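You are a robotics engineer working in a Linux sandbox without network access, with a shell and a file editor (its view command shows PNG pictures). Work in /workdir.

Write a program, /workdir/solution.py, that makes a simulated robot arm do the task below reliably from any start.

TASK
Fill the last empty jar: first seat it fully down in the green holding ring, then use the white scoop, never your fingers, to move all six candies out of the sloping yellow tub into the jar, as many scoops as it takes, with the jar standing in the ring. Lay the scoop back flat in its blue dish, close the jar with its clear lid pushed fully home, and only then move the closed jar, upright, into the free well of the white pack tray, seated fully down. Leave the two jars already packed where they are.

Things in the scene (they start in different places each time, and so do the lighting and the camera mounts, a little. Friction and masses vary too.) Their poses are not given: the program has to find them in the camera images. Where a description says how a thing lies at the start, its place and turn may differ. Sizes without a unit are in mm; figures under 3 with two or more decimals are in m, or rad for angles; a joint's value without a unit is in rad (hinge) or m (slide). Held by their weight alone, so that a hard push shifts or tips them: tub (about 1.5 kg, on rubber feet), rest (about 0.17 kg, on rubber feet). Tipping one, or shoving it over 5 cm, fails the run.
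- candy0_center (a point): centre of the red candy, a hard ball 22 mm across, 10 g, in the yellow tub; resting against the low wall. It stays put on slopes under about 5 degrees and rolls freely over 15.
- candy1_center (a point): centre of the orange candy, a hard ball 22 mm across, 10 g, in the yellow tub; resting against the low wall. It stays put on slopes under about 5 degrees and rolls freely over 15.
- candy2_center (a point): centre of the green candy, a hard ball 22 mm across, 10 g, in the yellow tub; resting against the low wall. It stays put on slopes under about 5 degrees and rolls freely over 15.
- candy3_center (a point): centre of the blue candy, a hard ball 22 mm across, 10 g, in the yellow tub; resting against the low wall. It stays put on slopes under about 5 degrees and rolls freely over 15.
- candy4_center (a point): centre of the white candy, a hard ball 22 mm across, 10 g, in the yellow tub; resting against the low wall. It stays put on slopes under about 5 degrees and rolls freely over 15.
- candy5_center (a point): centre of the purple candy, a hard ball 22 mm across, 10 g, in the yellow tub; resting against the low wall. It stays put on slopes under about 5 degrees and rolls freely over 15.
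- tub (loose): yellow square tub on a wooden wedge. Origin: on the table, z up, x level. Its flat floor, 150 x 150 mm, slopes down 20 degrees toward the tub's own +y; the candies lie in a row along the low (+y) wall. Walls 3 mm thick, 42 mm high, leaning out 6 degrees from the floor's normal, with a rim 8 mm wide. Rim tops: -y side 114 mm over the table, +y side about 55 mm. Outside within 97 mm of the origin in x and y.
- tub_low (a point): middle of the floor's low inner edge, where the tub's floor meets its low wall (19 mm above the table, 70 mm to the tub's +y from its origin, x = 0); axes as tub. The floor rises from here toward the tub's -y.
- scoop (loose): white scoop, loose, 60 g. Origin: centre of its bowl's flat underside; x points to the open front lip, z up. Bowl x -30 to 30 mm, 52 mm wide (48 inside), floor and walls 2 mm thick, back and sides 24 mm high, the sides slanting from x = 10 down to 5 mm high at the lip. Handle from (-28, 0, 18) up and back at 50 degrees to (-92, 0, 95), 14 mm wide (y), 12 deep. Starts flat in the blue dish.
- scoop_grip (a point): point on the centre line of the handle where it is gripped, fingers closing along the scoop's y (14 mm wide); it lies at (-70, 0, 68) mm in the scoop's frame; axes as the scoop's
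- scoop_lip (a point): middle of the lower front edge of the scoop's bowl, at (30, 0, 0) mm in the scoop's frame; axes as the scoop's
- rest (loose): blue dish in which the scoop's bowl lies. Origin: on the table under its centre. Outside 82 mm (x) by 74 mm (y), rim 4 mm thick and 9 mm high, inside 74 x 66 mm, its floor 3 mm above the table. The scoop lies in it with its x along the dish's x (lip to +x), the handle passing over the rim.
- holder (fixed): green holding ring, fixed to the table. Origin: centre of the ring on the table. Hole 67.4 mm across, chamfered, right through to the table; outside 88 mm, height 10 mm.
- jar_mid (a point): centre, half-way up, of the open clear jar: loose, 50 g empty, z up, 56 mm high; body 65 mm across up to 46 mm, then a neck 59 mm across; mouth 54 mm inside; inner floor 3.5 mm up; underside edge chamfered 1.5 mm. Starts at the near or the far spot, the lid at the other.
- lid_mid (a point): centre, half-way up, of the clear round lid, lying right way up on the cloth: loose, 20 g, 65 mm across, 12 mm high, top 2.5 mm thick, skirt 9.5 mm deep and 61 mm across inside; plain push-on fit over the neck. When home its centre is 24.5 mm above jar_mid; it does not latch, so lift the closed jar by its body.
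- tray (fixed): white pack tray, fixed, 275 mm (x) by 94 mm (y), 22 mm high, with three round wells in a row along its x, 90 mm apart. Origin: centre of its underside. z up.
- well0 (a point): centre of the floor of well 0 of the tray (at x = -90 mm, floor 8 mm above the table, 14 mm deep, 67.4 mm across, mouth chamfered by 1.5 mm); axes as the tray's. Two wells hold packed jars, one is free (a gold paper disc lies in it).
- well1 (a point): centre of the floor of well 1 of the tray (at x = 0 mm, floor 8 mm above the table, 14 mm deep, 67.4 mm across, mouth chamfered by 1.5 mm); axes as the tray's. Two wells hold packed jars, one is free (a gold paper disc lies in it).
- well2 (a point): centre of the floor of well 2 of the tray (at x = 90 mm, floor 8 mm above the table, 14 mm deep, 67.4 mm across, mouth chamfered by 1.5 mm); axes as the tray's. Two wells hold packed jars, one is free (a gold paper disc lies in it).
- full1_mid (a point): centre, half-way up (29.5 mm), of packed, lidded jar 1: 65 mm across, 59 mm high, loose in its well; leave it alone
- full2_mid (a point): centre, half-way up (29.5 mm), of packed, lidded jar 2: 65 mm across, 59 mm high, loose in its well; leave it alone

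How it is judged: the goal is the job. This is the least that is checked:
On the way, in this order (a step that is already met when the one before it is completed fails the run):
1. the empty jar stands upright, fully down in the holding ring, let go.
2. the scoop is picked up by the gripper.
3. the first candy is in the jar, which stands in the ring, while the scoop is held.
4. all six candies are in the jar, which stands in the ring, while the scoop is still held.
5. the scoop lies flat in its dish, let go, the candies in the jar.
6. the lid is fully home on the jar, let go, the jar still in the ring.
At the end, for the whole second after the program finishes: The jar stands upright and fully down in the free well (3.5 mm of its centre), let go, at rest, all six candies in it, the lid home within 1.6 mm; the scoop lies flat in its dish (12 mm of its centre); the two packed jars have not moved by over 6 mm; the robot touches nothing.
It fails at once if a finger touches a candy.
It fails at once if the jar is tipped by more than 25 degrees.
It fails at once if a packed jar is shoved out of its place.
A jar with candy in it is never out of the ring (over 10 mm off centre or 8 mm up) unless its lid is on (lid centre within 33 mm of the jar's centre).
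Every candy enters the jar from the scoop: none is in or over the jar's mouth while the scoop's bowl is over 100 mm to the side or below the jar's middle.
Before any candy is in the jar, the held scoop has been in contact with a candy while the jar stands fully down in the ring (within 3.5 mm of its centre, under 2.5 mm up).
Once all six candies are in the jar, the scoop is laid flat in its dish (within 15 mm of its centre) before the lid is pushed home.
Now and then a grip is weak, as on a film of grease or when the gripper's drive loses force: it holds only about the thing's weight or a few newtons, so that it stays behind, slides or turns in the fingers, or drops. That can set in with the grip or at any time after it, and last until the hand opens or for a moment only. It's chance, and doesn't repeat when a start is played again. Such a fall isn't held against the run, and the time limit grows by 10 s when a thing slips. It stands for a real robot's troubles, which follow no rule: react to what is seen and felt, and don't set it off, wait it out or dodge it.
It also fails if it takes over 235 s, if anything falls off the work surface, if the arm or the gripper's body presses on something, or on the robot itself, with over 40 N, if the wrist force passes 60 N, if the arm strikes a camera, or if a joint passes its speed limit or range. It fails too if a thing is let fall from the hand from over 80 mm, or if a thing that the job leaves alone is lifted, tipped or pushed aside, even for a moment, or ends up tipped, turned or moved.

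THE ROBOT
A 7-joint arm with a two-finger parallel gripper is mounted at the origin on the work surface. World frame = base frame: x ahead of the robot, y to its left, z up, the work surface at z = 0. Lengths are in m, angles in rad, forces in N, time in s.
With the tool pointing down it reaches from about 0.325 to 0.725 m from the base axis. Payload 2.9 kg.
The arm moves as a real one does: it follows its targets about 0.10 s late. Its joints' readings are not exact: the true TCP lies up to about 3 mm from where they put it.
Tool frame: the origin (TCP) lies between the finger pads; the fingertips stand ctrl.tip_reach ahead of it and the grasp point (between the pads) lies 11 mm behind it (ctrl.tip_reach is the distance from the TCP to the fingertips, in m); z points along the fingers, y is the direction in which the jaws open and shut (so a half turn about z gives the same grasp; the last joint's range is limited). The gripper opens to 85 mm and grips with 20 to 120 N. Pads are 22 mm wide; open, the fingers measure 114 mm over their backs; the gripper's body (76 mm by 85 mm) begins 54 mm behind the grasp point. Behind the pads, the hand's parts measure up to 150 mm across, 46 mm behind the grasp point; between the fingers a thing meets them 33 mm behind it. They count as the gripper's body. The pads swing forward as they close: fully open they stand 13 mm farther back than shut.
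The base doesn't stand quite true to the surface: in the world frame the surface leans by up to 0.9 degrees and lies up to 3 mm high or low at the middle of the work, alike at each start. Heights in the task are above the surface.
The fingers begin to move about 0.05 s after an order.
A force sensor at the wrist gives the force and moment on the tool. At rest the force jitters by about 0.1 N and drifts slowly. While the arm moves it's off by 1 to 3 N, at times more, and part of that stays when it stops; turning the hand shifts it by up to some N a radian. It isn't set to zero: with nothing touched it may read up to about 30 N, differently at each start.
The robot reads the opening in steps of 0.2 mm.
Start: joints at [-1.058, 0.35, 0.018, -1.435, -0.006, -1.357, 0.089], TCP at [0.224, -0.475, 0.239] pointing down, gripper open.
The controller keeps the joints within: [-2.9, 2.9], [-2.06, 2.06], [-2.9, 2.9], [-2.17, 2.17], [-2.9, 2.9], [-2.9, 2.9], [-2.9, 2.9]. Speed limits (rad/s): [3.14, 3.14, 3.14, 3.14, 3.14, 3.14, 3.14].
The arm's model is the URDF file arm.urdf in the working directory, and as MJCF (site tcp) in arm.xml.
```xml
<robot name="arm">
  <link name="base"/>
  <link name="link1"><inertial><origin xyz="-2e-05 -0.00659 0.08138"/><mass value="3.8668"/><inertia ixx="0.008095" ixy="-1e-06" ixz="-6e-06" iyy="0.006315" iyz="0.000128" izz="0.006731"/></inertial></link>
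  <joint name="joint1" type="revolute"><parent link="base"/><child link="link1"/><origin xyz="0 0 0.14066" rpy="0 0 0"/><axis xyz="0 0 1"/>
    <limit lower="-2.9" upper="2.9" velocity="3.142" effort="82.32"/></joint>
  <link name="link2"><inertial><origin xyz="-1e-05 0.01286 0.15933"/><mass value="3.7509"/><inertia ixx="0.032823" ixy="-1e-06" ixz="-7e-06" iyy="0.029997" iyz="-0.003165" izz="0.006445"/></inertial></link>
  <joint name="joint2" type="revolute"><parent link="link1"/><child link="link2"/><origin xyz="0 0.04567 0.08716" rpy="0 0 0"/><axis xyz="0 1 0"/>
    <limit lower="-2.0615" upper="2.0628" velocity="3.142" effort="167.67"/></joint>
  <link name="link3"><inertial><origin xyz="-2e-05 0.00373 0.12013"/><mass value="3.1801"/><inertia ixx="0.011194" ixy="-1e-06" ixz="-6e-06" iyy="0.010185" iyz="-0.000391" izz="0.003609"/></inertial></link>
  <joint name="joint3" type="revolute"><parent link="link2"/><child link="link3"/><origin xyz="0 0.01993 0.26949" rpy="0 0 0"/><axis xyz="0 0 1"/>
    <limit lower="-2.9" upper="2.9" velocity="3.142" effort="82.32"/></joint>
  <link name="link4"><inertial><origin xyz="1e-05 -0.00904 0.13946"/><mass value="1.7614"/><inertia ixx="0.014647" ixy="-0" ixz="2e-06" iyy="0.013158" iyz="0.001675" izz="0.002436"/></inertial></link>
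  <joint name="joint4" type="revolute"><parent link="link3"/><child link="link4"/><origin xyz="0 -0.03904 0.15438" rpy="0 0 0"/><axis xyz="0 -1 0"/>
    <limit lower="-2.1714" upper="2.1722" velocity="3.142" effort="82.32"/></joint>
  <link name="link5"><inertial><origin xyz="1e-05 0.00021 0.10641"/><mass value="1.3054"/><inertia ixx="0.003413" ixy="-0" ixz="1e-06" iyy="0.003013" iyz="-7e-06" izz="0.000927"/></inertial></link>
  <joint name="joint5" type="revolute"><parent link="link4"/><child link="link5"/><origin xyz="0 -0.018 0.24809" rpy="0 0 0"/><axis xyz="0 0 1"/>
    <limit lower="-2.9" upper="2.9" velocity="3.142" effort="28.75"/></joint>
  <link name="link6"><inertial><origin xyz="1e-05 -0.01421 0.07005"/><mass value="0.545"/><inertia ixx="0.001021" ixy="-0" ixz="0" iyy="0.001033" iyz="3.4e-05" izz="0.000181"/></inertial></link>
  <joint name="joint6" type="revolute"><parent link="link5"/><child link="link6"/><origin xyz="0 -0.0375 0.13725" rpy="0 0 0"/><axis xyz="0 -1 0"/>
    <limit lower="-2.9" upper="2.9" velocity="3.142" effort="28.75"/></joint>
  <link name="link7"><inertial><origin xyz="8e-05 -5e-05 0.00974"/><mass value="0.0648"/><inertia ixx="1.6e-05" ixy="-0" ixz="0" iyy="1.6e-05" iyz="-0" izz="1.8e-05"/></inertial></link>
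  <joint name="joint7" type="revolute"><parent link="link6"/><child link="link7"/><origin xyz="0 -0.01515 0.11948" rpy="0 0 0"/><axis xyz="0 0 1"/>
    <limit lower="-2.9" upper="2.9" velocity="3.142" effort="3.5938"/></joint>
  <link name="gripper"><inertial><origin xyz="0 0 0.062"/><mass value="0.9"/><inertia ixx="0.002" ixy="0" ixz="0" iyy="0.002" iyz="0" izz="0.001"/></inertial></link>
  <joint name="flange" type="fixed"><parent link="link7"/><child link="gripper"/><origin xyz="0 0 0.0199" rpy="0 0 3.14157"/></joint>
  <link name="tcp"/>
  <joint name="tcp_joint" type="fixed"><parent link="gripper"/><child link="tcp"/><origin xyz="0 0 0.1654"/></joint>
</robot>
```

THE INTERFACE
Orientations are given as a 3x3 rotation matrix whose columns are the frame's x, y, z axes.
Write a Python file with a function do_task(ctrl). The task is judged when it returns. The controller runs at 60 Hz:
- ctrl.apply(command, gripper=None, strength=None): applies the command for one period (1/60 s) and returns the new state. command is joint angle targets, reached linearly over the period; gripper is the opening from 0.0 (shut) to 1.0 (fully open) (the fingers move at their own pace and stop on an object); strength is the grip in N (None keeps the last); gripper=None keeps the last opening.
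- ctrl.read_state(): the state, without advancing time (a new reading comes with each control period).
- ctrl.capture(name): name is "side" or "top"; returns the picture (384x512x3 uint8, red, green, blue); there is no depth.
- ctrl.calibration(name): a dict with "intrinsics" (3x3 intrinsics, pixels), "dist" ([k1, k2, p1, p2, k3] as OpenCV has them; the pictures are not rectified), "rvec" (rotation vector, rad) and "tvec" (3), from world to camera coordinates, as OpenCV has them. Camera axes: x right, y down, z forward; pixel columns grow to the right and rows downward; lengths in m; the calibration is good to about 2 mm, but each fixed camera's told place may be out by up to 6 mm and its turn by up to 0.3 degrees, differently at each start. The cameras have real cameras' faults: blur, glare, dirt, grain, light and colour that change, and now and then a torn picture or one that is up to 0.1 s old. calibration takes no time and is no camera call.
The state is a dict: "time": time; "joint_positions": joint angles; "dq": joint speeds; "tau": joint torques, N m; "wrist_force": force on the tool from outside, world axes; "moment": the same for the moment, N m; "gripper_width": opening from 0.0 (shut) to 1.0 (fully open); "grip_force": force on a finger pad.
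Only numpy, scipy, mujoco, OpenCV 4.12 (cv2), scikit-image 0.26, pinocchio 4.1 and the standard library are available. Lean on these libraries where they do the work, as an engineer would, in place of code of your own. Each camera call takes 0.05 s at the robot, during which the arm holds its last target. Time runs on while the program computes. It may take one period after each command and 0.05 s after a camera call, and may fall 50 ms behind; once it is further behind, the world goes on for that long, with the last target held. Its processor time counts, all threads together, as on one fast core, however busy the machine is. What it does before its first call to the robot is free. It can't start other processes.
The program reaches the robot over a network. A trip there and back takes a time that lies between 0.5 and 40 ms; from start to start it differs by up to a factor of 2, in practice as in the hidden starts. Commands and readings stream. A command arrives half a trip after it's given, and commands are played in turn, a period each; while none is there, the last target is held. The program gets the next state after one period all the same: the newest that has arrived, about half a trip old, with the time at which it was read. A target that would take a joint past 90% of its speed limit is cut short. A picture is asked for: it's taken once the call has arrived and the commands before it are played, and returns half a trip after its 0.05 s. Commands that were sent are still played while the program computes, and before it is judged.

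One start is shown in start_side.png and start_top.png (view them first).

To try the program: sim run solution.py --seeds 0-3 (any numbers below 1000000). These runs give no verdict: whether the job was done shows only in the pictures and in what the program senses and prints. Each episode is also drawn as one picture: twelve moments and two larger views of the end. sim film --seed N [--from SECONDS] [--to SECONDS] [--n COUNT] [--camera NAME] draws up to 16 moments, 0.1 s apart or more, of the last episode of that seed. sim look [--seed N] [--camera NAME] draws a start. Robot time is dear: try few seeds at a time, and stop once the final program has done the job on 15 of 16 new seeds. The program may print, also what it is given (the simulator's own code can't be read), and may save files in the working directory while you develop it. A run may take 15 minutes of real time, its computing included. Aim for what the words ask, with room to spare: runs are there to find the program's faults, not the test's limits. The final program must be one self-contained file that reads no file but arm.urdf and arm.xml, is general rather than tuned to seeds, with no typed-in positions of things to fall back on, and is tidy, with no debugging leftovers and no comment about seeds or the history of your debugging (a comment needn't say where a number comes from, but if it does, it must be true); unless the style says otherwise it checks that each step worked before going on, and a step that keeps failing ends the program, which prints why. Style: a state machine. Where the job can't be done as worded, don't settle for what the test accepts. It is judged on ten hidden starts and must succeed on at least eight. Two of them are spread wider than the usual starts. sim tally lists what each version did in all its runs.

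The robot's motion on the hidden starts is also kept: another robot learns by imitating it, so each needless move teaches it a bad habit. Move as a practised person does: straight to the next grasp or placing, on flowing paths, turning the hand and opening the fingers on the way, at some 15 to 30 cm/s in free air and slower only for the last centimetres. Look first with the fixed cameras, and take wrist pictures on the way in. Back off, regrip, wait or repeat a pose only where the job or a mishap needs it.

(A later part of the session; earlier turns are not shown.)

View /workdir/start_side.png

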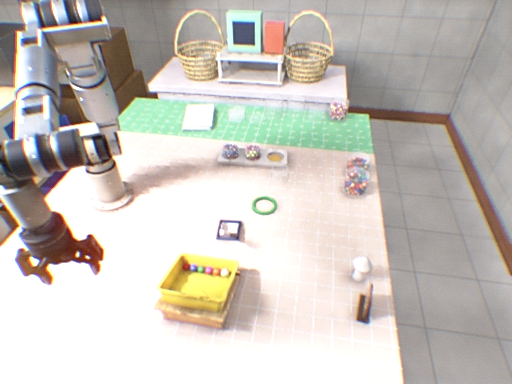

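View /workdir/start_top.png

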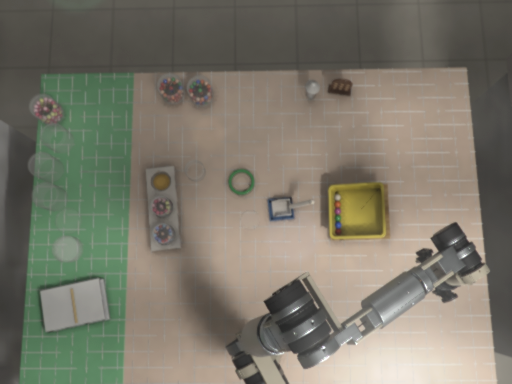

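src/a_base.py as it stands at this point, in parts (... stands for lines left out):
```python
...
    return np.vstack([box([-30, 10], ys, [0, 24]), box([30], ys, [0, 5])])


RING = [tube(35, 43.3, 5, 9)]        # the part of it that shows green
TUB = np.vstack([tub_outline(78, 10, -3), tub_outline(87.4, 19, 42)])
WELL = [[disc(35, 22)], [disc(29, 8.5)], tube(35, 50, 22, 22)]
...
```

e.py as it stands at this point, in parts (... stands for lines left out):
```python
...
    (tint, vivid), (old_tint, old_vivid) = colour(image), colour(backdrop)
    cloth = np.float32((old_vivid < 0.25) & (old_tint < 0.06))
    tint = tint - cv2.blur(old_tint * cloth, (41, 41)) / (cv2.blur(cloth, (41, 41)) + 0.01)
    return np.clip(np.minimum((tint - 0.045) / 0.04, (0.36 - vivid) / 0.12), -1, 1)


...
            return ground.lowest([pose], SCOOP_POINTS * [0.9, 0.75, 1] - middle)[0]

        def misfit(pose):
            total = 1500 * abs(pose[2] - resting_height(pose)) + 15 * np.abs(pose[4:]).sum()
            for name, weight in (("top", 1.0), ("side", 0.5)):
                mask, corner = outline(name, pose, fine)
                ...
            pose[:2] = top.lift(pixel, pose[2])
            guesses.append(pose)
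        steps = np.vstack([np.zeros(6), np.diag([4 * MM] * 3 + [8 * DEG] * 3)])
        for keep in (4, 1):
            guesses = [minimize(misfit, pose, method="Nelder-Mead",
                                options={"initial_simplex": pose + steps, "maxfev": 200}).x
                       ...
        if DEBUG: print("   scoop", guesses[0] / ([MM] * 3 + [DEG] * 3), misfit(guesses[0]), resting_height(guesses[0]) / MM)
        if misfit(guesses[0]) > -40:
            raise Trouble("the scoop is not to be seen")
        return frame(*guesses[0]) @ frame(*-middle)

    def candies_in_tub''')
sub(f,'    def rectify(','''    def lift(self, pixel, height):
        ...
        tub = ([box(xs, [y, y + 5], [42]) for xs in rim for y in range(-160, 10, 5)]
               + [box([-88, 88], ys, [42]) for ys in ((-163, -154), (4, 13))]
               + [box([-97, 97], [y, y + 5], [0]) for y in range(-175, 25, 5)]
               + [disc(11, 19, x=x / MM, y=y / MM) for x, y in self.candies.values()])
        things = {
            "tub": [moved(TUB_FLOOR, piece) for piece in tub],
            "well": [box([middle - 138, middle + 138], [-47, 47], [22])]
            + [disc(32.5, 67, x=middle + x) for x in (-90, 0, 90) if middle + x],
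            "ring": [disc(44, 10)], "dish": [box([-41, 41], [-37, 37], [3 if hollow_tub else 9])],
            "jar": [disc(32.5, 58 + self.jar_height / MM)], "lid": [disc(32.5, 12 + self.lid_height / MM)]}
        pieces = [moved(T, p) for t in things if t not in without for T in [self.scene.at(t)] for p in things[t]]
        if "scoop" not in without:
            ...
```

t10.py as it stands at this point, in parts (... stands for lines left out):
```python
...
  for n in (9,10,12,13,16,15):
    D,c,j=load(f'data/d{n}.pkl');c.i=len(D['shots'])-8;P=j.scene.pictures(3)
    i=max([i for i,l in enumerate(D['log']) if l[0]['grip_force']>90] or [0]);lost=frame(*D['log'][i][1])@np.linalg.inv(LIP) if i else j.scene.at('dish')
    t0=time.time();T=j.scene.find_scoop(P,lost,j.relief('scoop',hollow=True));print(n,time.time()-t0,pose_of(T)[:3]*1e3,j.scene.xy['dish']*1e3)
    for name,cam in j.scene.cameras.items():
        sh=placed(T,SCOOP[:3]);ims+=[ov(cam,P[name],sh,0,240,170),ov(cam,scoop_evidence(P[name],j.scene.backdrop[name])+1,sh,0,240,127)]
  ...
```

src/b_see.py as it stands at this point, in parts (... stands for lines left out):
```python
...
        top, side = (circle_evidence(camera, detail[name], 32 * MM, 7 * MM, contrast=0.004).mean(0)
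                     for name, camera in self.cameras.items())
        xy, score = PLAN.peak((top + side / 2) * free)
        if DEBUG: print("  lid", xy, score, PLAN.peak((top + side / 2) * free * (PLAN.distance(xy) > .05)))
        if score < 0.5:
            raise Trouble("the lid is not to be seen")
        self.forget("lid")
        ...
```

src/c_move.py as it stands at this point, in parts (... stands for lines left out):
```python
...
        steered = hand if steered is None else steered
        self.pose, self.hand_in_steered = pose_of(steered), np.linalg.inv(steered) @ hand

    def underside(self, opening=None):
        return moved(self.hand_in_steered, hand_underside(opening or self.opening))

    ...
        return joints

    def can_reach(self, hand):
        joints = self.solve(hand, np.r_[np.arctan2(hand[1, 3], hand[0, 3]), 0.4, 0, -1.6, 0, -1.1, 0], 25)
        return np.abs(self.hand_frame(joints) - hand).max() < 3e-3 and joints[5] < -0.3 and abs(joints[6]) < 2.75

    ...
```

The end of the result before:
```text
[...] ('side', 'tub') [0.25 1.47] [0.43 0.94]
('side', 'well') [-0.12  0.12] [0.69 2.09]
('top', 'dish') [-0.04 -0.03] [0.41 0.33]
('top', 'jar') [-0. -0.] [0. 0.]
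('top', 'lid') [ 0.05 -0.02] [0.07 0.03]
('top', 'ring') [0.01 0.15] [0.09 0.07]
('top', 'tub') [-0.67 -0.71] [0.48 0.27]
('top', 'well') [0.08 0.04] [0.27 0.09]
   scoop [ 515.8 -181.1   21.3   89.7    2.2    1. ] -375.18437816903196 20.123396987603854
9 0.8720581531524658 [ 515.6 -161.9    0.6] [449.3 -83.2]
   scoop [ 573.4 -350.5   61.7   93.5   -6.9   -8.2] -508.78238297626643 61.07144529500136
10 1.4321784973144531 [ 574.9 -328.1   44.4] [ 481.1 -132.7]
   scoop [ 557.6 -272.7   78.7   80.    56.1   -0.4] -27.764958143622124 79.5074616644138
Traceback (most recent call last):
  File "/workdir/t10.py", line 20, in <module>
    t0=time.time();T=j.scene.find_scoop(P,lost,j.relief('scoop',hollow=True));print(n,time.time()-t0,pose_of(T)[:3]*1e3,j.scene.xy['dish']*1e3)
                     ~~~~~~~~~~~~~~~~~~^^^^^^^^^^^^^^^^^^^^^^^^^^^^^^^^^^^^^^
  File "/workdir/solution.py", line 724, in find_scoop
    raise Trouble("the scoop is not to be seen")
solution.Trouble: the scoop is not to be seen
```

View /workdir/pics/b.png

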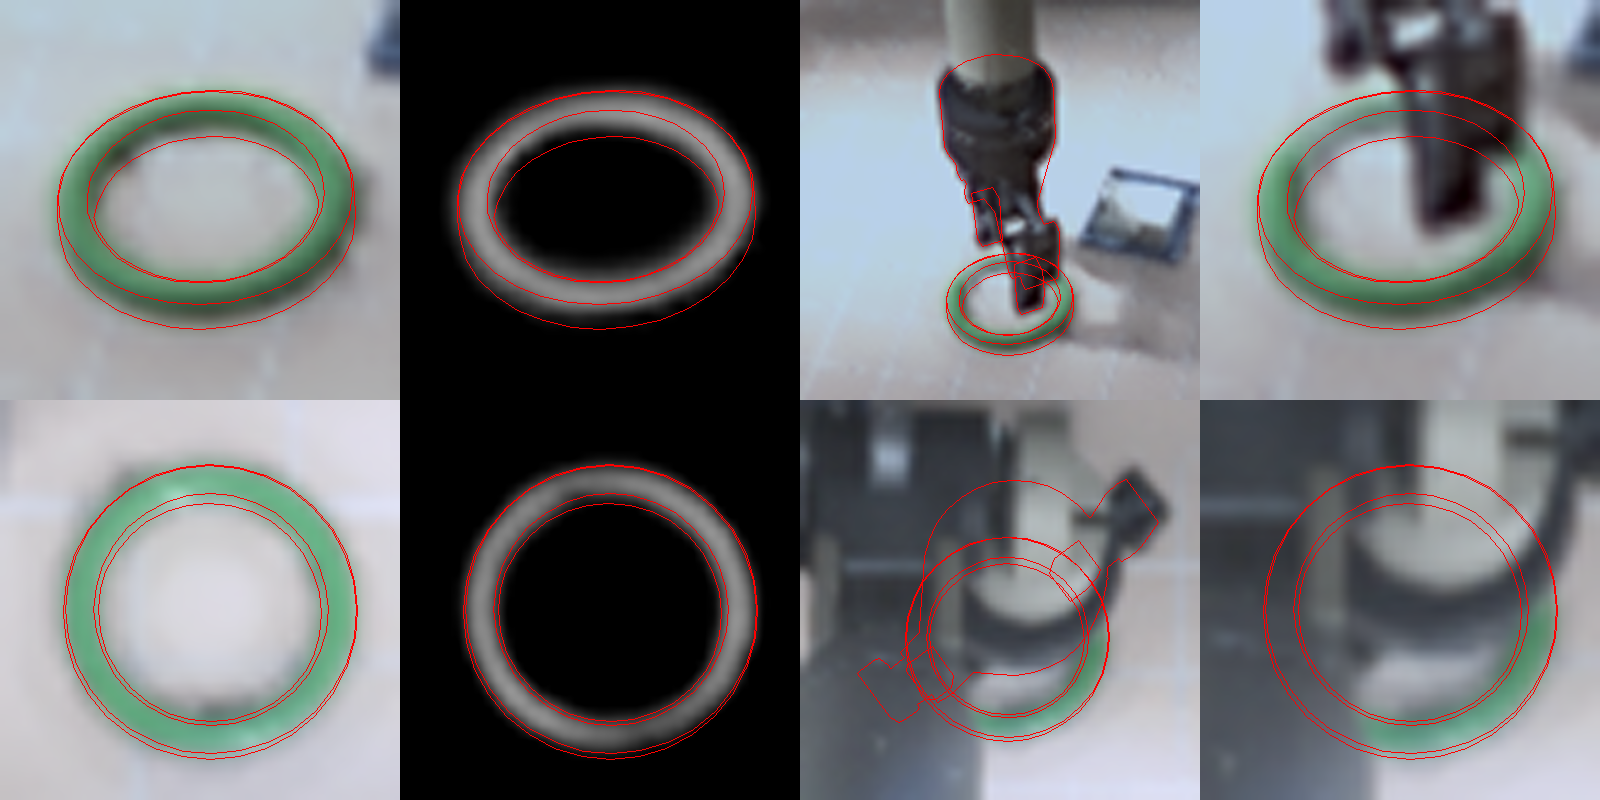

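```bash
cd /workdir; cat > e.py <<'E'
from ed import *
sub('a_base.py','tube(35, 43.3, 5, 9)] ','tube(35, 43.3, 6, 10)]')
f='b_see.py'
sub(f,'''    return np.clip(np.minimum((tint - 0.045)''','''    tint += np.clip(yellowness(backdrop) - 0.3, 0, 0.2)      # in the tub, any grey will do
    return np.clip(np.minimum((tint - 0.045)''')
sub(f,'''            total = 1500 * abs(pose[2] - resting_height(pose)) + 15 * np.abs(pose[4:]).sum()''','''            afloat = pose[2] - resting_height(pose)     # it may lie on candies, but not inside things
            total = max(600 * afloat, -5000 * afloat) + 15 * np.abs(pose[4:]).sum()''')
f='d_job.py'
sub(f,'for x, y in self.candies.values()])','for x, y in self.candies.values() if "candies" not in without])')
E
python3 e.py; sh build.sh; sed -i "s/relief('scoop',/relief('scoop','candies',/" t10.py; export OMP_NUM_THREADS=1 OPENBLAS_NUM_THREADS=1; rm pics/b.png; python3 t10.py
```

View /workdir/pics/b.png

```text
unused find_scoop
   scoop [ 516.  -182.4   21.7   90.4   -0.5    0.5] -396.73596177689205 18.48270290017178
9 0.9126019477844238 [ 515.7 -162.2    1.9] [449.3 -83.2]
   scoop [ 573.6 -349.9   62.    84.9   -9.4    1.7] -754.1128739963291 59.24847035420903
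10 0.9705376625061035 [ 575.  -326.9   45.5] [ 481.1 -132.7]
   scoop [ 557.1 -288.9   63.3   78.    21.7   -0.2] -321.90102745136807 61.16503805944508
12 0.9400286674499512 [ 559.5 -278.    37.3] [509.4  16.3]
   scoop [532.2   5.6  34.5  82.8  -3.7  -1.5] -446.4361869793006 27.88275223121456
13 0.9385960102081299 [535.4  26.6  15.8] [465.9 -35.8]
   scoop [ 593.2 -210.    58.3   87.5  -22.6    0.3] -707.3489928461111 57.55575564762409
16 0.959770917892456 [ 594.3 -183.9   47.5] [ 468.3 -105.3]
   scoop [457.1 -55.1  25.7  77.3  -2.    1.2] -493.40122827571554 23.63659083684211
15 0.9438934326171875 [461.2 -34.8   6.4] [456.4 -31.3]
```

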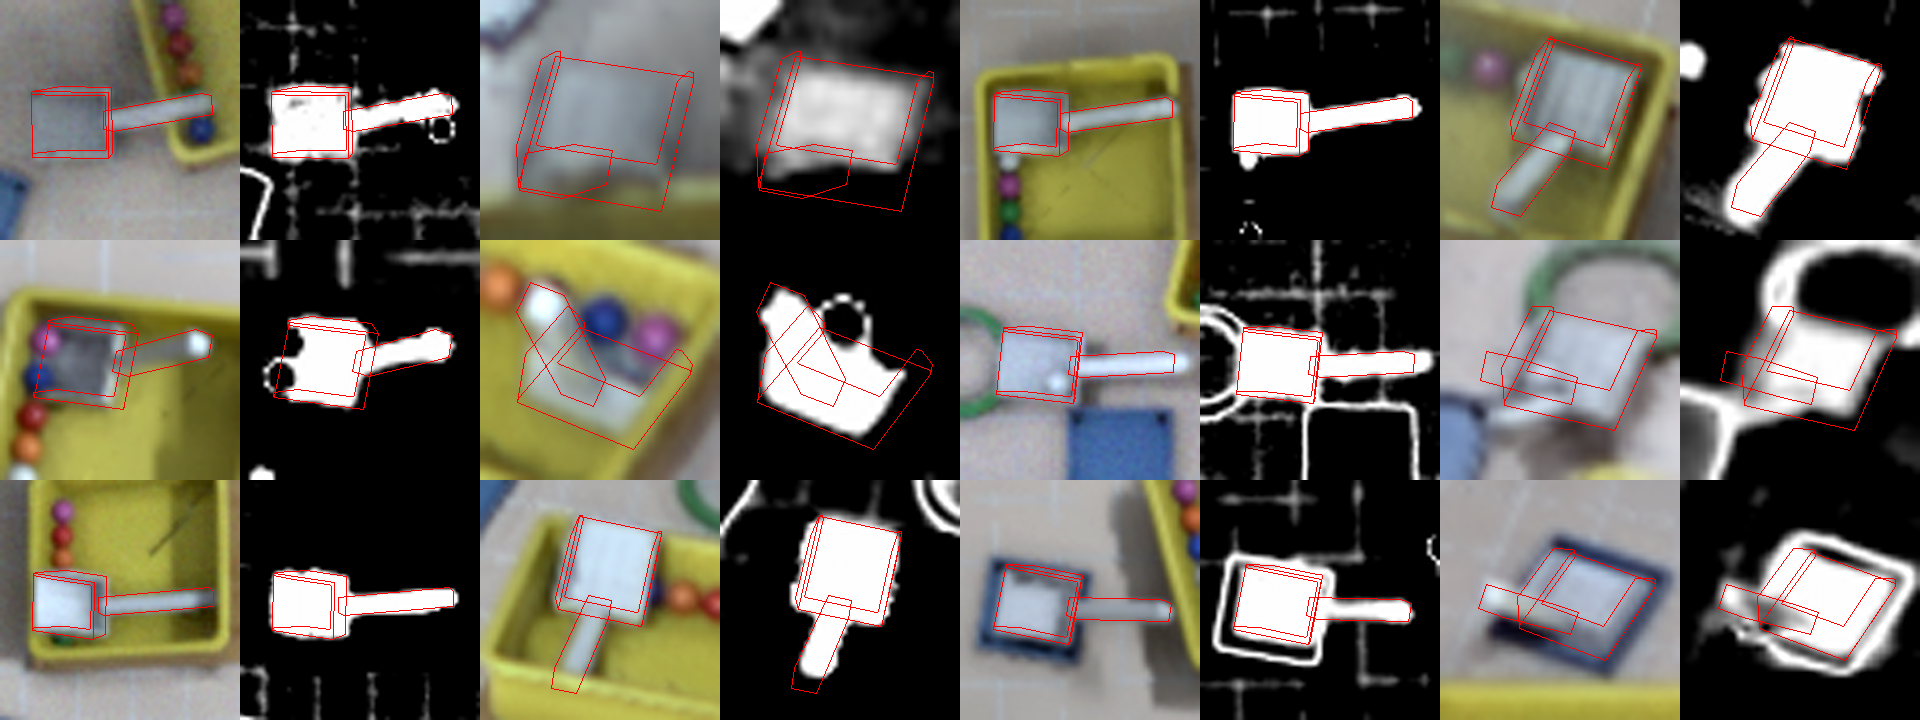

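```bash
cd /workdir; cat > e.py <<'E'
from ed import *
f='b_see.py'
sub(f,'''    return np.clip(np.minimum((tint - 0.045) / 0.04, (0.36 - vivid) / 0.12), -1, 1)''','''    evidence = np.clip(np.minimum((tint - 0.045) / 0.04, (0.36 - vivid) / 0.12), -1, 1)
    evidence = np.minimum(evidence, np.clip((brightness(image) - 0.3) / 0.15, -1, 1))
    return cv2.GaussianBlur(cv2.morphologyEx(evidence, cv2.MORPH_OPEN, np.ones((3, 3))), (0, 0), 1)''')
sub(f,'for keep in (4, 1):','for keep in (4, 2, 1):')
sub(f,'''        return frame(*guesses[0]) @ frame(*-middle)
''','''        scoop = frame(*guesses[0]) @ frame(*-middle)
        level = pose_of(scoop) * [1, 1, 0, 1, 0, 0]
        level[2] = max(ground.lowest([level], SCOOP_POINTS)[0], 0)
        if scoop[2, 2] > np.cos(6 * DEG) and level[2] < DISH_FLOOR + MM and scoop[2, 3] < level[2] + 6 * MM:
            level[:2] = top.lift(top.project(scoop[:3, 3])[0], level[2])    # it stands flat
            return frame(*level)
        return scoop
''')
sub(f,'''        if DEBUG: print("  lid", xy, score, PLAN.peak((top + side / 2) * free * (PLAN.distance(xy) > .05)))
        if score < 0.5:''','''        if DEBUG: print("  lid", xy, score, PLAN.sample(top, xy[None]), PLAN.peak((top + side / 2) * free * (PLAN.distance(xy) > .05)), PLAN.peak(top * free * (PLAN.distance(xy) > .05)))
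        if score < 0.75:''')
f='d_job.py'
sub(f,'''        self.floor_error = 0.0          # how much higher the lip felt the tub's floor than expected
''','')
sub(f,'z + self.floor_error]','z]')
sub(f,'''        self.floor_error += normal @ (arm.pose - lip(0, 0))[:3]
        if abs(self.floor_error) > 7 * MM:
            raise Trouble("the scoop has shifted in the fingers")
''','''        early = normal @ (arm.pose - lip(0, 0))[:3]
        arm.steer(frame(*shifted(arm.pose, -early * normal)))       # the touch tells where the lip really is
''')
sub(f,'self.floor_error / MM','early / MM')
sub(f,'''        if abs(off[2] - self.floor_error / 2) > 3.5 * MM:''','''        if abs(off[2]) > 3.5 * MM:''')
sub(f,'entry = lip(behind, 4 * MM)','entry = lip(behind, 4 * MM + self.lip_doubt)')
sub(f,'arm.touch_down(entry[2] - 13 * MM)','arm.touch_down(entry[2] - 11 * MM - 2 * self.lip_doubt)')
sub(f,'        self.lane = lane\n','        self.lane, self.lip_doubt = lane, 0.0\n')
sub(f,'''        spout = arm.unwound(np.r_[scene.xy["jar"] - 14 * MM * heading(yaw), JAR_HEIGHT + 5 * MM, yaw, POUR_PITCH, 0])''','''        height = JAR_HEIGHT + 5 * MM + self.lip_doubt
        spout = arm.unwound(np.r_[scene.xy["jar"] - 14 * MM * heading(yaw), height, yaw, POUR_PITCH, 0])''')
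sub(f,'        self.lid_height = 0.0           #','        self.lip_doubt = 0.0            # extra room for a scoop picked up from an awkward place\n        self.lid_height = 0.0           #')
sub(f,'= 24 * DEG, -13','= 25 * DEG, -13');sub(f,'((2, 24), (8, 21)','((2, 25), (8, 21)')
redef(f,'take_scoop','''
    def take_scoop(self):
        arm = self.arm
        grasp, usable = self.scoop_grasp()
        self.reach(pose_of(grasp), SCOOP_OPENING, 40 * MM)
        arm.grip(HANDLE_WIDTH, strength=100, leeway=1.5 * MM)
        self.scene.sight_hand()
        in_hand = np.linalg.inv(arm.hand_frame()) @ self.scoop
        if not usable:
            self.set_down_scoop(in_hand)
            return self.regain_scoop
        in_hand[1, 3] = 0       # the jaws have centred it
        arm.steer(frame(*arm.pose) @ in_hand @ LIP)
        self.way_out = [Via(raised(arm.pose, 12 * MM), NEAR)]
        if self.lane is not None:       # it may still hold candies
            self.way_out.append(Via(np.r_[raised(arm.pose, 45 * MM)[:4], CARRY_PITCH, 0], 0.2))
            return self.pour
        return self.dig if self.candies else self.lay_scoop
''')
redef(f,'regain_scoop','''
    def regain_scoop(self):
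        arm, scene = self.arm, self.scene
        arm.firm_grip = None
        arm.wait(0.15, in_contact=True)
        if arm.steers_hand():
            lost_at = frame(*arm.pose) @ np.linalg.inv(SCOOP_GRASP)
        else:
            lost_at = frame(*arm.pose) @ np.linalg.inv(LIP)
        if arm.holds(HANDLE_WIDTH):
            gone = np.linalg.norm(arm.hand_frame()[:3, 3] - self.taken_from[:3])
            if gone < 25 * MM:      # it has hardly left its place
                arm.steer()
                arm.follow([Via(arm.unwound(self.taken_from), 0.04)])
                if gone < 12 * MM:
                    arm.release(SCOOP_OPENING)
                    return self.take_scoop
            else:
                if self.lane is not None and arm.pose[4] > 3 * DEG:     # let the candies finish rolling off
                    arm.follow([Via(np.r_[raised(arm.pose, 3 * MM)[:4], POUR_PITCH, 0], 0.2)])
                    arm.wait(0.3, in_contact=True)
                self.set_down_scoop(np.linalg.inv(frame(*arm.pose) @ arm.hand_in_steered) @ lost_at)
                lost_at = self.scoop
        arm.release(SCOOP_OPENING)
        pictures, _ = self.look_from_aside()
        self.scoop = scene.find_scoop(pictures, lost_at, self.relief("scoop", "candies", hollow=True))
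        flat = self.scoop[2, 2] > np.cos(0.01 * DEG)
        self.lip_doubt = 2 * MM if flat else 6 * MM
        if flat:
            self.count_candies(pictures)
            in_dish = np.linalg.norm(self.scoop[:2, 3] - scene.xy["dish"]) < 6 * MM
            if in_dish and not self.candies and self.lane is None:
                return self.take_lid
        elif pose_of(self.scoop)[4] > 15 * DEG:     # nothing has stayed in it
            self.lane = None
        return self.take_scoop
''')
redef(f,'set_down_scoop','''
    def scoop_grasp(self):
        """The hand frame in which to take the scoop as it lies, and whether one can scoop with it."""
        arm, relief, body = self.arm, self.relief("scoop", hollow=True), hand_underside(SCOOP_OPENING)
        pads, along_handle = SCOOP_GRASP @ frame(z=11 * MM), frame(pitch=40 * DEG)
        options = []
        for spin, swing, back in product((0, 90, -90), range(-90, 91, 15), (0, 5, 10)):
            grasp = (self.scoop @ pads @ along_handle @ frame(yaw=spin * DEG) @ frame(pitch=(swing - 40) * DEG)
                     @ frame(z=(back - 11) * MM))
            usable = spin == 0 and -15 <= swing <= 0 and back <= 5
            tilt = np.arccos(min(grasp[2, 2], 1)) / DEG
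            if tilt < 50:
                cramped = max(relief.lowest([pose_of(grasp)], body)[0] + 2 * MM - grasp[2, 3], 0) / MM
                options.append((0.5 * tilt + 0.6 * abs(swing) + 2 * back + 5 * cramped - 40 * usable, grasp, usable))
        for _, grasp, usable in sorted(options, key=lambda option: option[0])[:15]:
            for hand in (grasp, grasp @ frame(yaw=np.pi)):
                if arm.can_reach(hand):
                    if DEBUG: print("   grasp", pose_of(np.linalg.inv(self.scoop) @ hand) / ([MM] * 3 + [DEG] * 3), usable, round(_))
                    return hand, usable
        raise Trouble("the scoop lies where the hand cannot take it")

    def set_down_scoop(self, in_hand):
        """Stand the scoop on bare cloth, as upright as the hand can hold it, and let go.
        Room is left for it to be hanging lip down."""
        arm, relief = self.arm, self.relief("scoop")
        arm.steer()
        hand = Rotation.from_euler("ZYX", arm.pose[3:])
        righting = Rotation.align_vectors([UP], [hand.apply(in_hand[:3, 2])])[0].as_rotvec()
        turned = [Rotation.from_rotvec(righting * share) * hand for share in np.linspace(1, 0, 11)]
        down = np.r_[0, 0, 0, next((r for r in turned if r.apply(UP)[2] > 0.55), hand).as_euler("ZYX")]
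        scoop = frame(*down) @ in_hand
        down[:2] = relief.clearing(arm.pose[:2] + scoop[:2, 3] / 3, 90 * MM) - scoop[:2, 3] / 3
        down[2] = -moved(scoop, SCOOP_POINTS)[:, 2].min()
        down = arm.unwound(down)
        self.scoop = frame(*down) @ in_hand
        hanging = np.vstack([moved(in_hand, SCOOP_POINTS), underside((-60, 60), (-26, 26), -120)])
        arm.follow(relief.arch(arm.pose, at_height(down, 130 * MM), hanging))
        if arm.holds(HANDLE_WIDTH):
            arm.touch_down(down[2] - 3 * MM, force=3, speed=0.04)
        arm.release(SCOOP_OPENING)
''')
redef(f,'set_down_round','''
    def set_down_round(self, thing, tip_height):
        """Let go after a mishap, first setting the thing down if it is still in the fingers: where
        it came from if it has hardly left, or else on bare cloth. Returns whether it was."""
        arm = self.arm
        arm.firm_grip = None
        arm.wait(0.15, in_contact=True)
        offset = arm.position()[:2] - arm.hand_frame()[:2, 3]
        arm.steer()
        down = arm.unwound(self.taken_from)
        hardly_left = np.linalg.norm((down - arm.pose)[:2]) < 20 * MM
        if arm.holds(2 * JAR_RADIUS) and hardly_left:
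            arm.follow([Via(at_height(down, arm.pose[2]), NEAR)])
        elif arm.holds(2 * JAR_RADIUS):
            relief = self.relief(thing, "lid") if self.heights["lid"] else self.relief(thing)
            down = np.r_[relief.clearing(arm.pose[:2], 60 * MM), self.tcp_height(tip_height), arm.pose[3:]]
            sagging = ROUND_UNDERSIDE - (down[2] + tip_height / 2) * UP
            arm.follow(relief.arch(arm.pose, raised(down, tip_height + 5 * MM), np.vstack([arm.underside(), sagging])))
        if arm.holds(2 * JAR_RADIUS):
            arm.touch_down(down[2], force=4, speed=0.022)
        held = arm.holds(2 * JAR_RADIUS)
        if held and not hardly_left:
            self.place(thing, arm.position()[:2] + offset)
        arm.release(FULL_OPENING)
        return held
''')
redef(f,'place','''
    def place(self, thing, xy, height=0.0):
        self.scene.forget(thing)
        self.scene.xy[thing], self.heights[thing] = xy, height
''')
redef(f,'regain_lid','''
    def regain_lid(self):
        scene = self.scene
        if self.set_down_round("lid", LID_TIP_HEIGHT):
            return self.take_lid
        if np.linalg.norm(self.arm.pose[:2] - scene.xy["jar"]) < 45 * MM:      # it may have landed on the jar
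            proud = self.feel_top(CLOSED_HEIGHT) - CLOSED_HEIGHT
            if proud > -2 * MM:
                self.place("lid", scene.xy["jar"], LID_HOME + proud)
                return self.take_full_jar if proud < 1.3 * MM else self.take_lid
        pictures, near = self.look_from_aside()
        scene.find_lid(scene.changes(pictures), near & scene.free_cloth("tub", "jar"))
        self.heights["lid"] = self.leaning_height("lid")
        return self.take_lid
''')
redef(f,'regain_jar','''
    def regain_jar(self):
        scene = self.scene
        if not self.set_down_round("jar", JAR_TIP_HEIGHT):
            pictures, near = self.look_from_aside()
            scene.find_jar(scene.changes(pictures), near & scene.free_cloth("tub"))
            self.heights["jar"] = self.leaning_height("jar")
        return self.take_jar
''')
redef(f,'regain_full_jar','''
    def regain_full_jar(self):
        scene = self.scene
        if not self.set_down_round("jar", JAR_TIP_HEIGHT):
            self.place("jar", scene.find_full_jar(*self.look_from_aside()))
            self.place("lid", scene.xy["jar"])
            self.heights["jar"] = self.leaning_height("jar", "lid")
        proud = self.feel_top(CLOSED_HEIGHT, highest=CLOSED_HEIGHT + 2 * self.heights["jar"]) - CLOSED_HEIGHT
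        if np.linalg.norm(scene.xy["jar"] - scene.xy["ring"]) < 5 * MM and not -2 * MM < proud < 1.3 * MM:
            self.heights["jar"] = 0.0
            return self.regain_lid
        self.heights["jar"] = max(proud, 0)
        self.place("lid", scene.xy["jar"], LID_HOME + proud)
        return self.take_full_jar
''')
sub(f,'    def count_candies','''    def leaning_height(self, thing, *with_it):
        """About how high a round thing's underside is where it has fallen, one side on whatever is there."""
        pose = np.r_[self.scene.xy[thing], 0, 0, 0, 0]
        return max(self.relief(thing, "scoop", *with_it).lowest([pose], 0.9 * ROUND_UNDERSIDE)[0], 0) / 2

    def count_candies''')
sub(f,'''        self.lid_height = 0.0           # of its lower edge
        self.jar_height = 0.0           # of its underside
''','''        self.heights = {"jar": 0.0, "lid": 0.0}     # of their undersides
''')
sub(f,'        self.jar_height = 0.0\n','')
sub(f,'''        self.place("lid", xy["jar"])
        self.lid_height = LID_HOME
''','''        self.place("lid", xy["jar"], LID_HOME)
''')
sub(f,'''arm.position()[:2])
        self.jar_height = WELL_FLOOR
''','''arm.position()[:2], WELL_FLOOR)
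        self.place("lid", scene.xy["jar"], WELL_FLOOR + LID_HOME)
''')
sub(f,'self.jar_height','self.heights["jar"]',0);sub(f,'self.lid_height','self.heights["lid"]',0)
sub(f,'take_round("jar", self.heights["jar"], ','take_round("jar", ');sub(f,'take_round("lid", self.heights["lid"], ','take_round("lid", ')
sub(f,'''thing, height, tip_height, yaw):
        arm, scene = self.arm, self.scene''','''thing, tip_height, yaw):
        arm, scene, height = self.arm, self.scene, self.heights[thing]''')
sub(f,'if height > RING_HEIGHT else','if height > TRAY_HEIGHT else')
sub(f,'- height < 1.5 * MM','- height < 1.3 * MM')
sub('c_move.py','    def underside(self','''    def steers_hand(self):
        return np.allclose(self.hand_in_steered, np.eye(4))

    def underside(self''')
sub('c_move.py','''        joints = self.solve(hand, np.r_[np.arctan2(hand[1, 3], hand[0, 3]), 0.4, 0, -1.6, 0, -1.1, 0], 25)''','''        bearing = np.arctan2(hand[1, 3], hand[0, 3])
        joints = self.solve(hand, np.r_[bearing, 0.4, 0, -1.6, 0, -1.1, wrapped(bearing - pose_of(hand)[3])], 20)''')
E
python3 e.py; sh build.sh; export OMP_NUM_THREADS=1 OPENBLAS_NUM_THREADS=1; python3 t10.py
cat > go.sh <<'E'
cd /workdir; sim run dev.py --seeds $1 | python3 ren.py r > last.txt; grep -v '^      jar \|drawn\|printed\|^    \[\|gripped\|  hand \[\| offset ' last.txt | sed 's/(forces smoothed.*limit)//'
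E
python3 -c "
from setf import *
F=lambda *a:{'faults':[list(x) for x in a]}
setf({10:F(('dig',1,1.4,.6,0),('close_jar',1,.8,.5,0)),12:F(('seat_jar',1,1,.5,0),('pour',1,.8,.6,0),('pack_jar',1,.3,.5,0))})"
time sh go.sh 10,11,12,14
```

```text
   scoop [ 514.  -181.1   28.6   90.8    3.1    0.5] -340.02724764228293 20.718810591645777
9 1.5010371208190918 [ 513.5 -162.2    7.5] [449.3 -83.2]
   scoop [ 573.4 -350.1   62.6   85.7   -9.7    1.4] -679.8211441708838 59.164324996412354
10 1.540010690689087 [ 574.6 -327.    46.3] [ 481.1 -132.7]
   scoop [ 557.2 -289.7   64.1   81.4   23.4   -1.9] -260.4482721300835 63.45131361467413
12 1.506040334701538 [ 559.4 -279.5   37.8] [509.4  16.3]
   scoop [532.4   5.2  33.   83.5  -3.4  -1.3] -400.1078345138088 27.876218958311096
13 1.5056848526000977 [535.3  26.2  14.2] [465.9 -35.8]
   scoop [ 592.2 -209.9   59.8   85.9  -21.7    3. ] -631.0532242935485 59.248792386037685
16 1.5203278064727783 [ 593.  -183.9   48.6] [ 468.3 -105.3]
   scoop [457.4 -55.2  25.8  76.2  -1.8   1.7] -439.2438365583917 23.763525640552
15 1.489408254623413 [462.2 -35.1   3. ] [456.4 -31.3]
seed 10: ran (73.36 s, 2.2 s of it while the program computed)
  peaks : {'wrist_N': 14.34, 'joint_speed': 0.34}
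      0.0 s  survey
      lid [0.66 0.02] 1.4695278 [0.98] (array([ 0.54, -0.24]), np.float32(0.6726581)) (array([ 0.41, -0.41]), np.float32(0.5534426))
      0.6 s  take_jar
      5.3 s  seat_jar
       slip 5.4083 (0.06266908665105386, 46.70260063488968, 0.00055) 0.0631438524590164 21.44622791733127
             the grip is slipping
      5.5 s  regain_jar
      6.0 s  take_jar
      7.7 s  seat_jar
       left 8.12 xy [-0.6   0.02] side [-10.62  25.79] [-0.39  0.69  9.03  0.39  0.18  0.01]
       left 0.52 xy [-0.24 -1.81] side [5.5  3.92] [-0.33 -0.55  9.63 -0.06  0.01 -0.  ]
     12.4 s  take_scoop
       grasp [-72.   0.  64. 180.   0.   0.] True -40
     14.9 s  dig
       INJECT 16.35
       slip 16.4333 (0.011710889929742388, 97.65101886587217, 0.0015) 0.01329344262295082 36.55054271221161
             the grip is slipping
     16.6 s  regain_scoop
       scoop [ 572.42 -352.98   63.45   84.09   -9.03   -0.07] -676.6663638307739 60.34964253835238
     19.8 s  take_scoop
       grasp [-72.   0.  64. 180.   0.   0.] True -35
     23.6 s  dig
       lane 43 stop 2.0 floor 5.7 [-0.23 -1.9   0.76 -0.51  0.03 -0.04]
     27.6 s  pour
       candies {5: [2.0, -7.0], 2: [-41.0, -9.0], 4: [-19.0, -9.0], 3: [-62.0, -8.0]}
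     31.6 s  dig
       lane -6 stop 2.2 floor -0.2 [-0.23 -1.97  1.19 -0.58  0.02 -0.04]
     35.6 s  pour
       candies {2: [-44.0, -9.0], 3: [-62.0, -10.0]}
     39.7 s  dig
       lane -46 stop 2.1 floor -0.2 [-0.21 -1.81  0.94 -0.47  0.01 -0.02]
     43.7 s  pour
       candies {}
     47.9 s  lay_scoop
       laid [ 0.21  0.13 -0.29]
     51.0 s  take_lid
     53.8 s  close_jar
       INJECT 54.62
       slip 54.7083 (0.0617195550351288, 44.04929478652775, 0.00055) 0.0631438524590164 5.632483024382964
             the grip is slipping
     54.8 s  regain_lid
      lid [ 0.67 -0.02] 1.2093239 [0.81] (array([0.54, 0.12]), np.float32(0.6122206)) (array([0.54, 0.12]), np.float32(0.45820165))
     58.2 s  take_lid
     61.1 s  close_jar
       left 1.01 xy [ 0.34 -0.68] side [-19.01  -2.78] [-0.82  1.04  9.9   0.17  0.34 -0.01]
     64.5 s  take_full_jar
     65.4 s  pack_jar
       left 0.36 xy [0.27 0.93] side [-8.12  3.39] [ 2.33  1.86 14.2   0.43 -0.37 -0.  ]
    Done: the jar is filled, closed and packed.
seed 11: ran (70.6 s, 1.21 s of it while the program computed)
  peaks : {'wrist_N': 15.37, 'joint_speed': 0.45}
      0.0 s  survey
      lid [0.55 0.21] 1.1136739 [0.79] (array([0.66, 0.4 ]), np.float32(0.769506)) (array([ 0.64, -0.33]), np.float32(0.6453723))
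      0.6 s  take_jar
      5.4 s  seat_jar
       slip 5.4667 (0.06266908665105386, 47.561664292068144, 0.00055) 0.0631438524590164 20.065649843600113
             the grip is slipping
      5.6 s  regain_jar
      6.1 s  take_jar
      6.7 s  seat_jar
       left 9.92 xy [-0.02  0.55] side [29.23 -0.35] [-2.67  0.58 12.12  0.11  0.21 -0.  ]
       left 7.68 xy [-2.48  0.08] side [27.95  5.02] [-3.14  0.34 14.28  0.13  0.26  0.  ]
       left 0.13 xy [-4.94 -0.21] side [-10.32  18.71] [-1.53  0.76 15.18  0.43  0.48  0.  ]
     13.4 s  take_scoop
       grasp [-72.   0.  64. 180.   0.   0.] True -40
     15.9 s  dig
       lane 44 stop 3.7 floor 0.3 [ 0.14 -1.92  0.96 -0.5  -0.02 -0.03]
     20.6 s  pour
       candies {5: [-43.0, -10.0], 1: [-15.0, -9.0], 0: [5.0, -10.0], 4: [-64.0, -11.0]}
     24.5 s  dig
       lane -8 stop 3.8 floor 0.1 [ 0.04 -1.77  0.93 -0.52 -0.03  0.01]
     28.4 s  pour
       candies {5: [-47.0, -11.0], 4: [-66.0, -8.0]}
     32.4 s  dig
       lane -46 stop 3.8 floor 0.1 [ 0.09 -1.93  1.09 -0.52  0.01  0.03]
     36.3 s  pour
       candies {}
     40.3 s  lay_scoop
       laid [-0.72 -0.54 -0.42]
     43.4 s  take_lid
     46.0 s  close_jar
       slip 46.075 (0.0617195550351288, 44.22515996731818, 0.00055) 0.06282734192037472 12.938790026237257
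             the grip is slipping
     46.2 s  regain_lid
     46.7 s  take_lid
     47.3 s  close_jar
       left 9.05 xy [0.12 0.85] side [-26.22  13.21] [ 0.08  0.39  8.39  0.18  0.21 -0.01]
       left 8.76 xy [-1.47  1.35] side [-18.68 -10.49] [ 0.09  0.8   7.2   0.08  0.12 -0.01]
       left 8.59 xy [-3.07  0.79] side [-22.22 -16.56] [0.43 0.72 6.73 0.02 0.07 0.01]
       left 0.16 xy [-4.28  0.35] side [-0.04  3.21] [-1.25  0.55 13.65  0.15  0.24 -0.01]
     56.1 s  take_full_jar
     57.0 s  pack_jar
       left 14.12 xy [ 0.66 -0.54] side [  7.78 -31.52] [-1.84  0.26  8.03 -0.2   0.32 -0.04]
       left 14.11 xy [1.   1.45] side [-14.45 -31.14] [ 0.19  0.42 11.49 -0.27  0.12 -0.01]
       left 13.64 xy [1.69 3.66] side [-35.07 -14.91] [-0.57  2.34  9.54  0.34  0.45 -0.07]
       left 0.27 xy [3.95 4.39] side [ 7.27 17.65] [-0.81 -0.39  8.99  0.08  0.1  -0.  ]
    Done: the jar is filled, closed and packed.
seed 12: ran (121.44 s, 3.82 s of it while the program computed)
  peaks : {'wrist_N': 11.65, 'joint_speed': 0.78}
      0.0 s  survey
      lid [0.55 0.24] 1.2778774 [0.93] (array([0.6 , 0.39]), np.float32(0.6987841)) (array([0.25, 0.42]), np.float32(0.47572166))
      0.5 s  take_jar
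      5.5 s  seat_jar
       INJECT 6.46
       slip 6.525 (0.06266908665105386, 47.88157258182764, 0.00055) 0.0631438524590164 18.847617832798278
             the grip is slipping
      6.7 s  regain_jar
      9.9 s  take_jar
     12.9 s  seat_jar
       slip 13.5083 (0.06298559718969554, 45.47344917431474, 0.00055) 0.0631438524590164 20.44665364883258
             the grip is slipping
     13.6 s  regain_jar
     15.4 s  take_jar
     16.0 s  seat_jar
       left -0.16 xy [ 0.05 -0.06] side [ 4.31 -8.55] [-1.38  1.41 10.16  0.19  0.24 -0.  ]
     19.2 s  take_scoop
       grasp [-72.  -0.  64. 180.   0.   0.] True -40
     21.4 s  dig
       lane 46 stop 0.0 floor -0.9 [-0.17 -1.82  1.25 -0.54  0.01  0.05]
     26.0 s  pour
       INJECT 26.77
       slip 26.8333 (0.012185655737704918, 97.65632521128282, 0.0015) 0.012660421545667447 66.2560291661066
             the grip is slipping
     27.0 s  regain_scoop
       scoop [ 556.67 -291.92   64.85   77.72   23.63    2.  ] -258.26162751517904 64.1488354700907
     30.1 s  take_scoop
       grasp [-72.  -0.  64. 180.   0.   0.] True -28
     33.7 s  dig
       lane 46 stop -13.4 floor 3.2 [-0.56 -2.55  6.13 -0.79  0.29 -0.07]
     36.5 s  pour
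       candies {5: [-39.0, -13.0], 1: [-15.0, -12.0], 2: [-59.0, -11.0], 0: [4.0, -11.0]}
     40.2 s  dig
       lane -4 stop -12.7 floor 0.4 [-0.06 -2.12  3.04 -0.53  0.16 -0.03]
     43.0 s  pour
       candies {5: [-40.0, -13.0], 2: [-62.0, -11.0]}
     46.7 s  dig
       lane -46 stop -12.2 floor 0.4 [ 0.08 -2.11  2.76 -0.56  0.16 -0.03]
     49.5 s  pour
       candies {}
     53.1 s  lay_scoop
       laid [ 0.1  -0.34  4.4 ]
             the scoop does not lie flat in the dish
     55.7 s  regain_scoop
       scoop [634.64 -15.12  26.17  81.48  -0.91  -8.54] -301.5431154889033 20.781325040602084
     63.6 s  take_scoop
       grasp [-72.  -0.  64. 180.   0.   0.] True -36
     67.0 s  lay_scoop
       laid [ 0.08 -0.21  6.95]
             the scoop does not lie flat in the dish
     68.9 s  regain_scoop
       scoop [633.45 -25.25  24.94  76.67  -1.42  -3.03] -347.93607668312285 19.16882837059578
       candies {}
     76.8 s  take_scoop
       grasp [-72.  -0.  64. 180.   0.   0.] True -40
     80.7 s  lay_scoop
       laid [0.07 0.61 0.13]
     83.4 s  take_lid
     86.1 s  close_jar
       slip 87.4 (0.0617195550351288, 43.79487119615078, 0.00055) 0.061877810304449644 37.07400234416127
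             the grip is slipping
     87.5 s  regain_lid
     89.4 s  take_lid
     91.2 s  close_jar
       left 1.09 xy [ 0.84 -0.6 ] side [-12.66  -9.57] [-0.64  1.41 10.83  0.17  0.26 -0.01]
     94.8 s  take_full_jar
     95.7 s  pack_jar
       INJECT 95.95
       slip 96.0167 (0.06282734192037472, 67.13269009720534, 0.00055) 0.06346036299765807 32.71054611657746
             the grip is slipping
     96.2 s  regain_full_jar
       top -0.1331931152540669
    102.9 s  take_full_jar
    104.8 s  pack_jar
       left 14.66 xy [-0.23 -1.28] side [ 12.28 -28.39] [-1.33  0.84  6.31 -0.01  0.2  -0.03]
       left 14.67 xy [-1.36  0.37] side [ -6.02 -31.19] [-0.72  1.42 11.8  -0.07  0.21 -0.04]
       left 14.62 xy [-1.87  3.32] side [-15.15 -34.27] [ 0.2   1.03  9.14 -0.1   0.1  -0.02]
       left 14.49 xy [-1.48  5.99] side [-28.35 -17.24] [-0.23  1.12  8.78  0.08  0.29 -0.05]
       left 11.79 xy [0.64 6.43] side [-33.9 -14.3] [ 0.7   0.55  9.91 -0.03  0.19 -0.01]
       left 0.7 xy [2.95 7.41] side [ 5.08 -5.11] [-1.37  1.01  8.64  0.17  0.24 -0.01]
    Done: the jar is filled, closed and packed.
seed 14: ran (60.83 s, 0.78 s of it while the program computed)
  peaks : {'wrist_N': 11.17, 'joint_speed': 0.35}
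      0.0 s  survey
      lid [0.5  0.17] 1.2315142 [0.85] (array([0.54, 0.31]), np.float32(0.7466571)) (array([0.53, 0.31]), np.float32(0.52146035))
      0.6 s  take_jar
      5.4 s  seat_jar
       left 0.73 xy [ 0.5 -0.5] side [ 3.   -4.24] [-2.01  0.93  8.86  0.12  0.39 -0.  ]
      8.3 s  take_scoop
       grasp [-72.   0.  64. 180.   0.   0.] True -40
     10.6 s  dig
       lane -46 stop 5.0 floor 0.3 [ 0.36 -2.03  1.27 -0.44 -0.11  0.03]
     15.0 s  pour
       candies {1: [-3.0, -10.0], 5: [62.0, -11.0], 2: [42.0, -10.0], 4: [18.0, -10.0]}
     19.1 s  dig
       lane 7 stop 4.8 floor -0.1 [ 0.69 -1.97  1.71 -0.55 -0.2  -0.  ]
     23.0 s  pour
       candies {2: [45.0, -11.0], 5: [65.0, -12.0]}
     26.9 s  dig
       lane 46 stop 4.5 floor -0.2 [ 1.14 -1.7   0.91 -0.42 -0.17  0.  ]
     30.8 s  pour
       candies {}
     34.6 s  lay_scoop
       laid [-0.07 -0.49 -0.2 ]
     37.7 s  take_lid
     40.3 s  close_jar
       left 0.91 xy [1.03 0.42] side [-5.35 -1.24] [-1.92  0.79  8.98  0.17  0.41 -0.01]
     43.9 s  take_full_jar
     44.8 s  pack_jar
       slip 44.9417 (0.06266908665105386, 66.75453351577744, 0.00055) 0.06266908665105386 56.13656408421379
             the grip is slipping
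     45.1 s  regain_full_jar
       top -0.1572062403411914
     48.1 s  take_full_jar
     50.0 s  pack_jar
       left 14.77 xy [-0.02 -0.76] side [ -4.38 -33.1 ] [-1.17 -0.63  5.79 -0.32  0.27 -0.04]
       left 11.82 xy [-0.12  2.36] side [-28.21 -26.53] [-1.28  1.59  9.79  0.07  0.54 -0.06]
       left 0.83 xy [2.24 4.24] side [  4.24 -29.92] [-1.54 -0.02  8.6  -0.26  0.28 -0.03]
    Done: the jar is filled, closed and packed.
4 run

real	5m7.324s
user	0m0.082s
sys	0m0.019s
```

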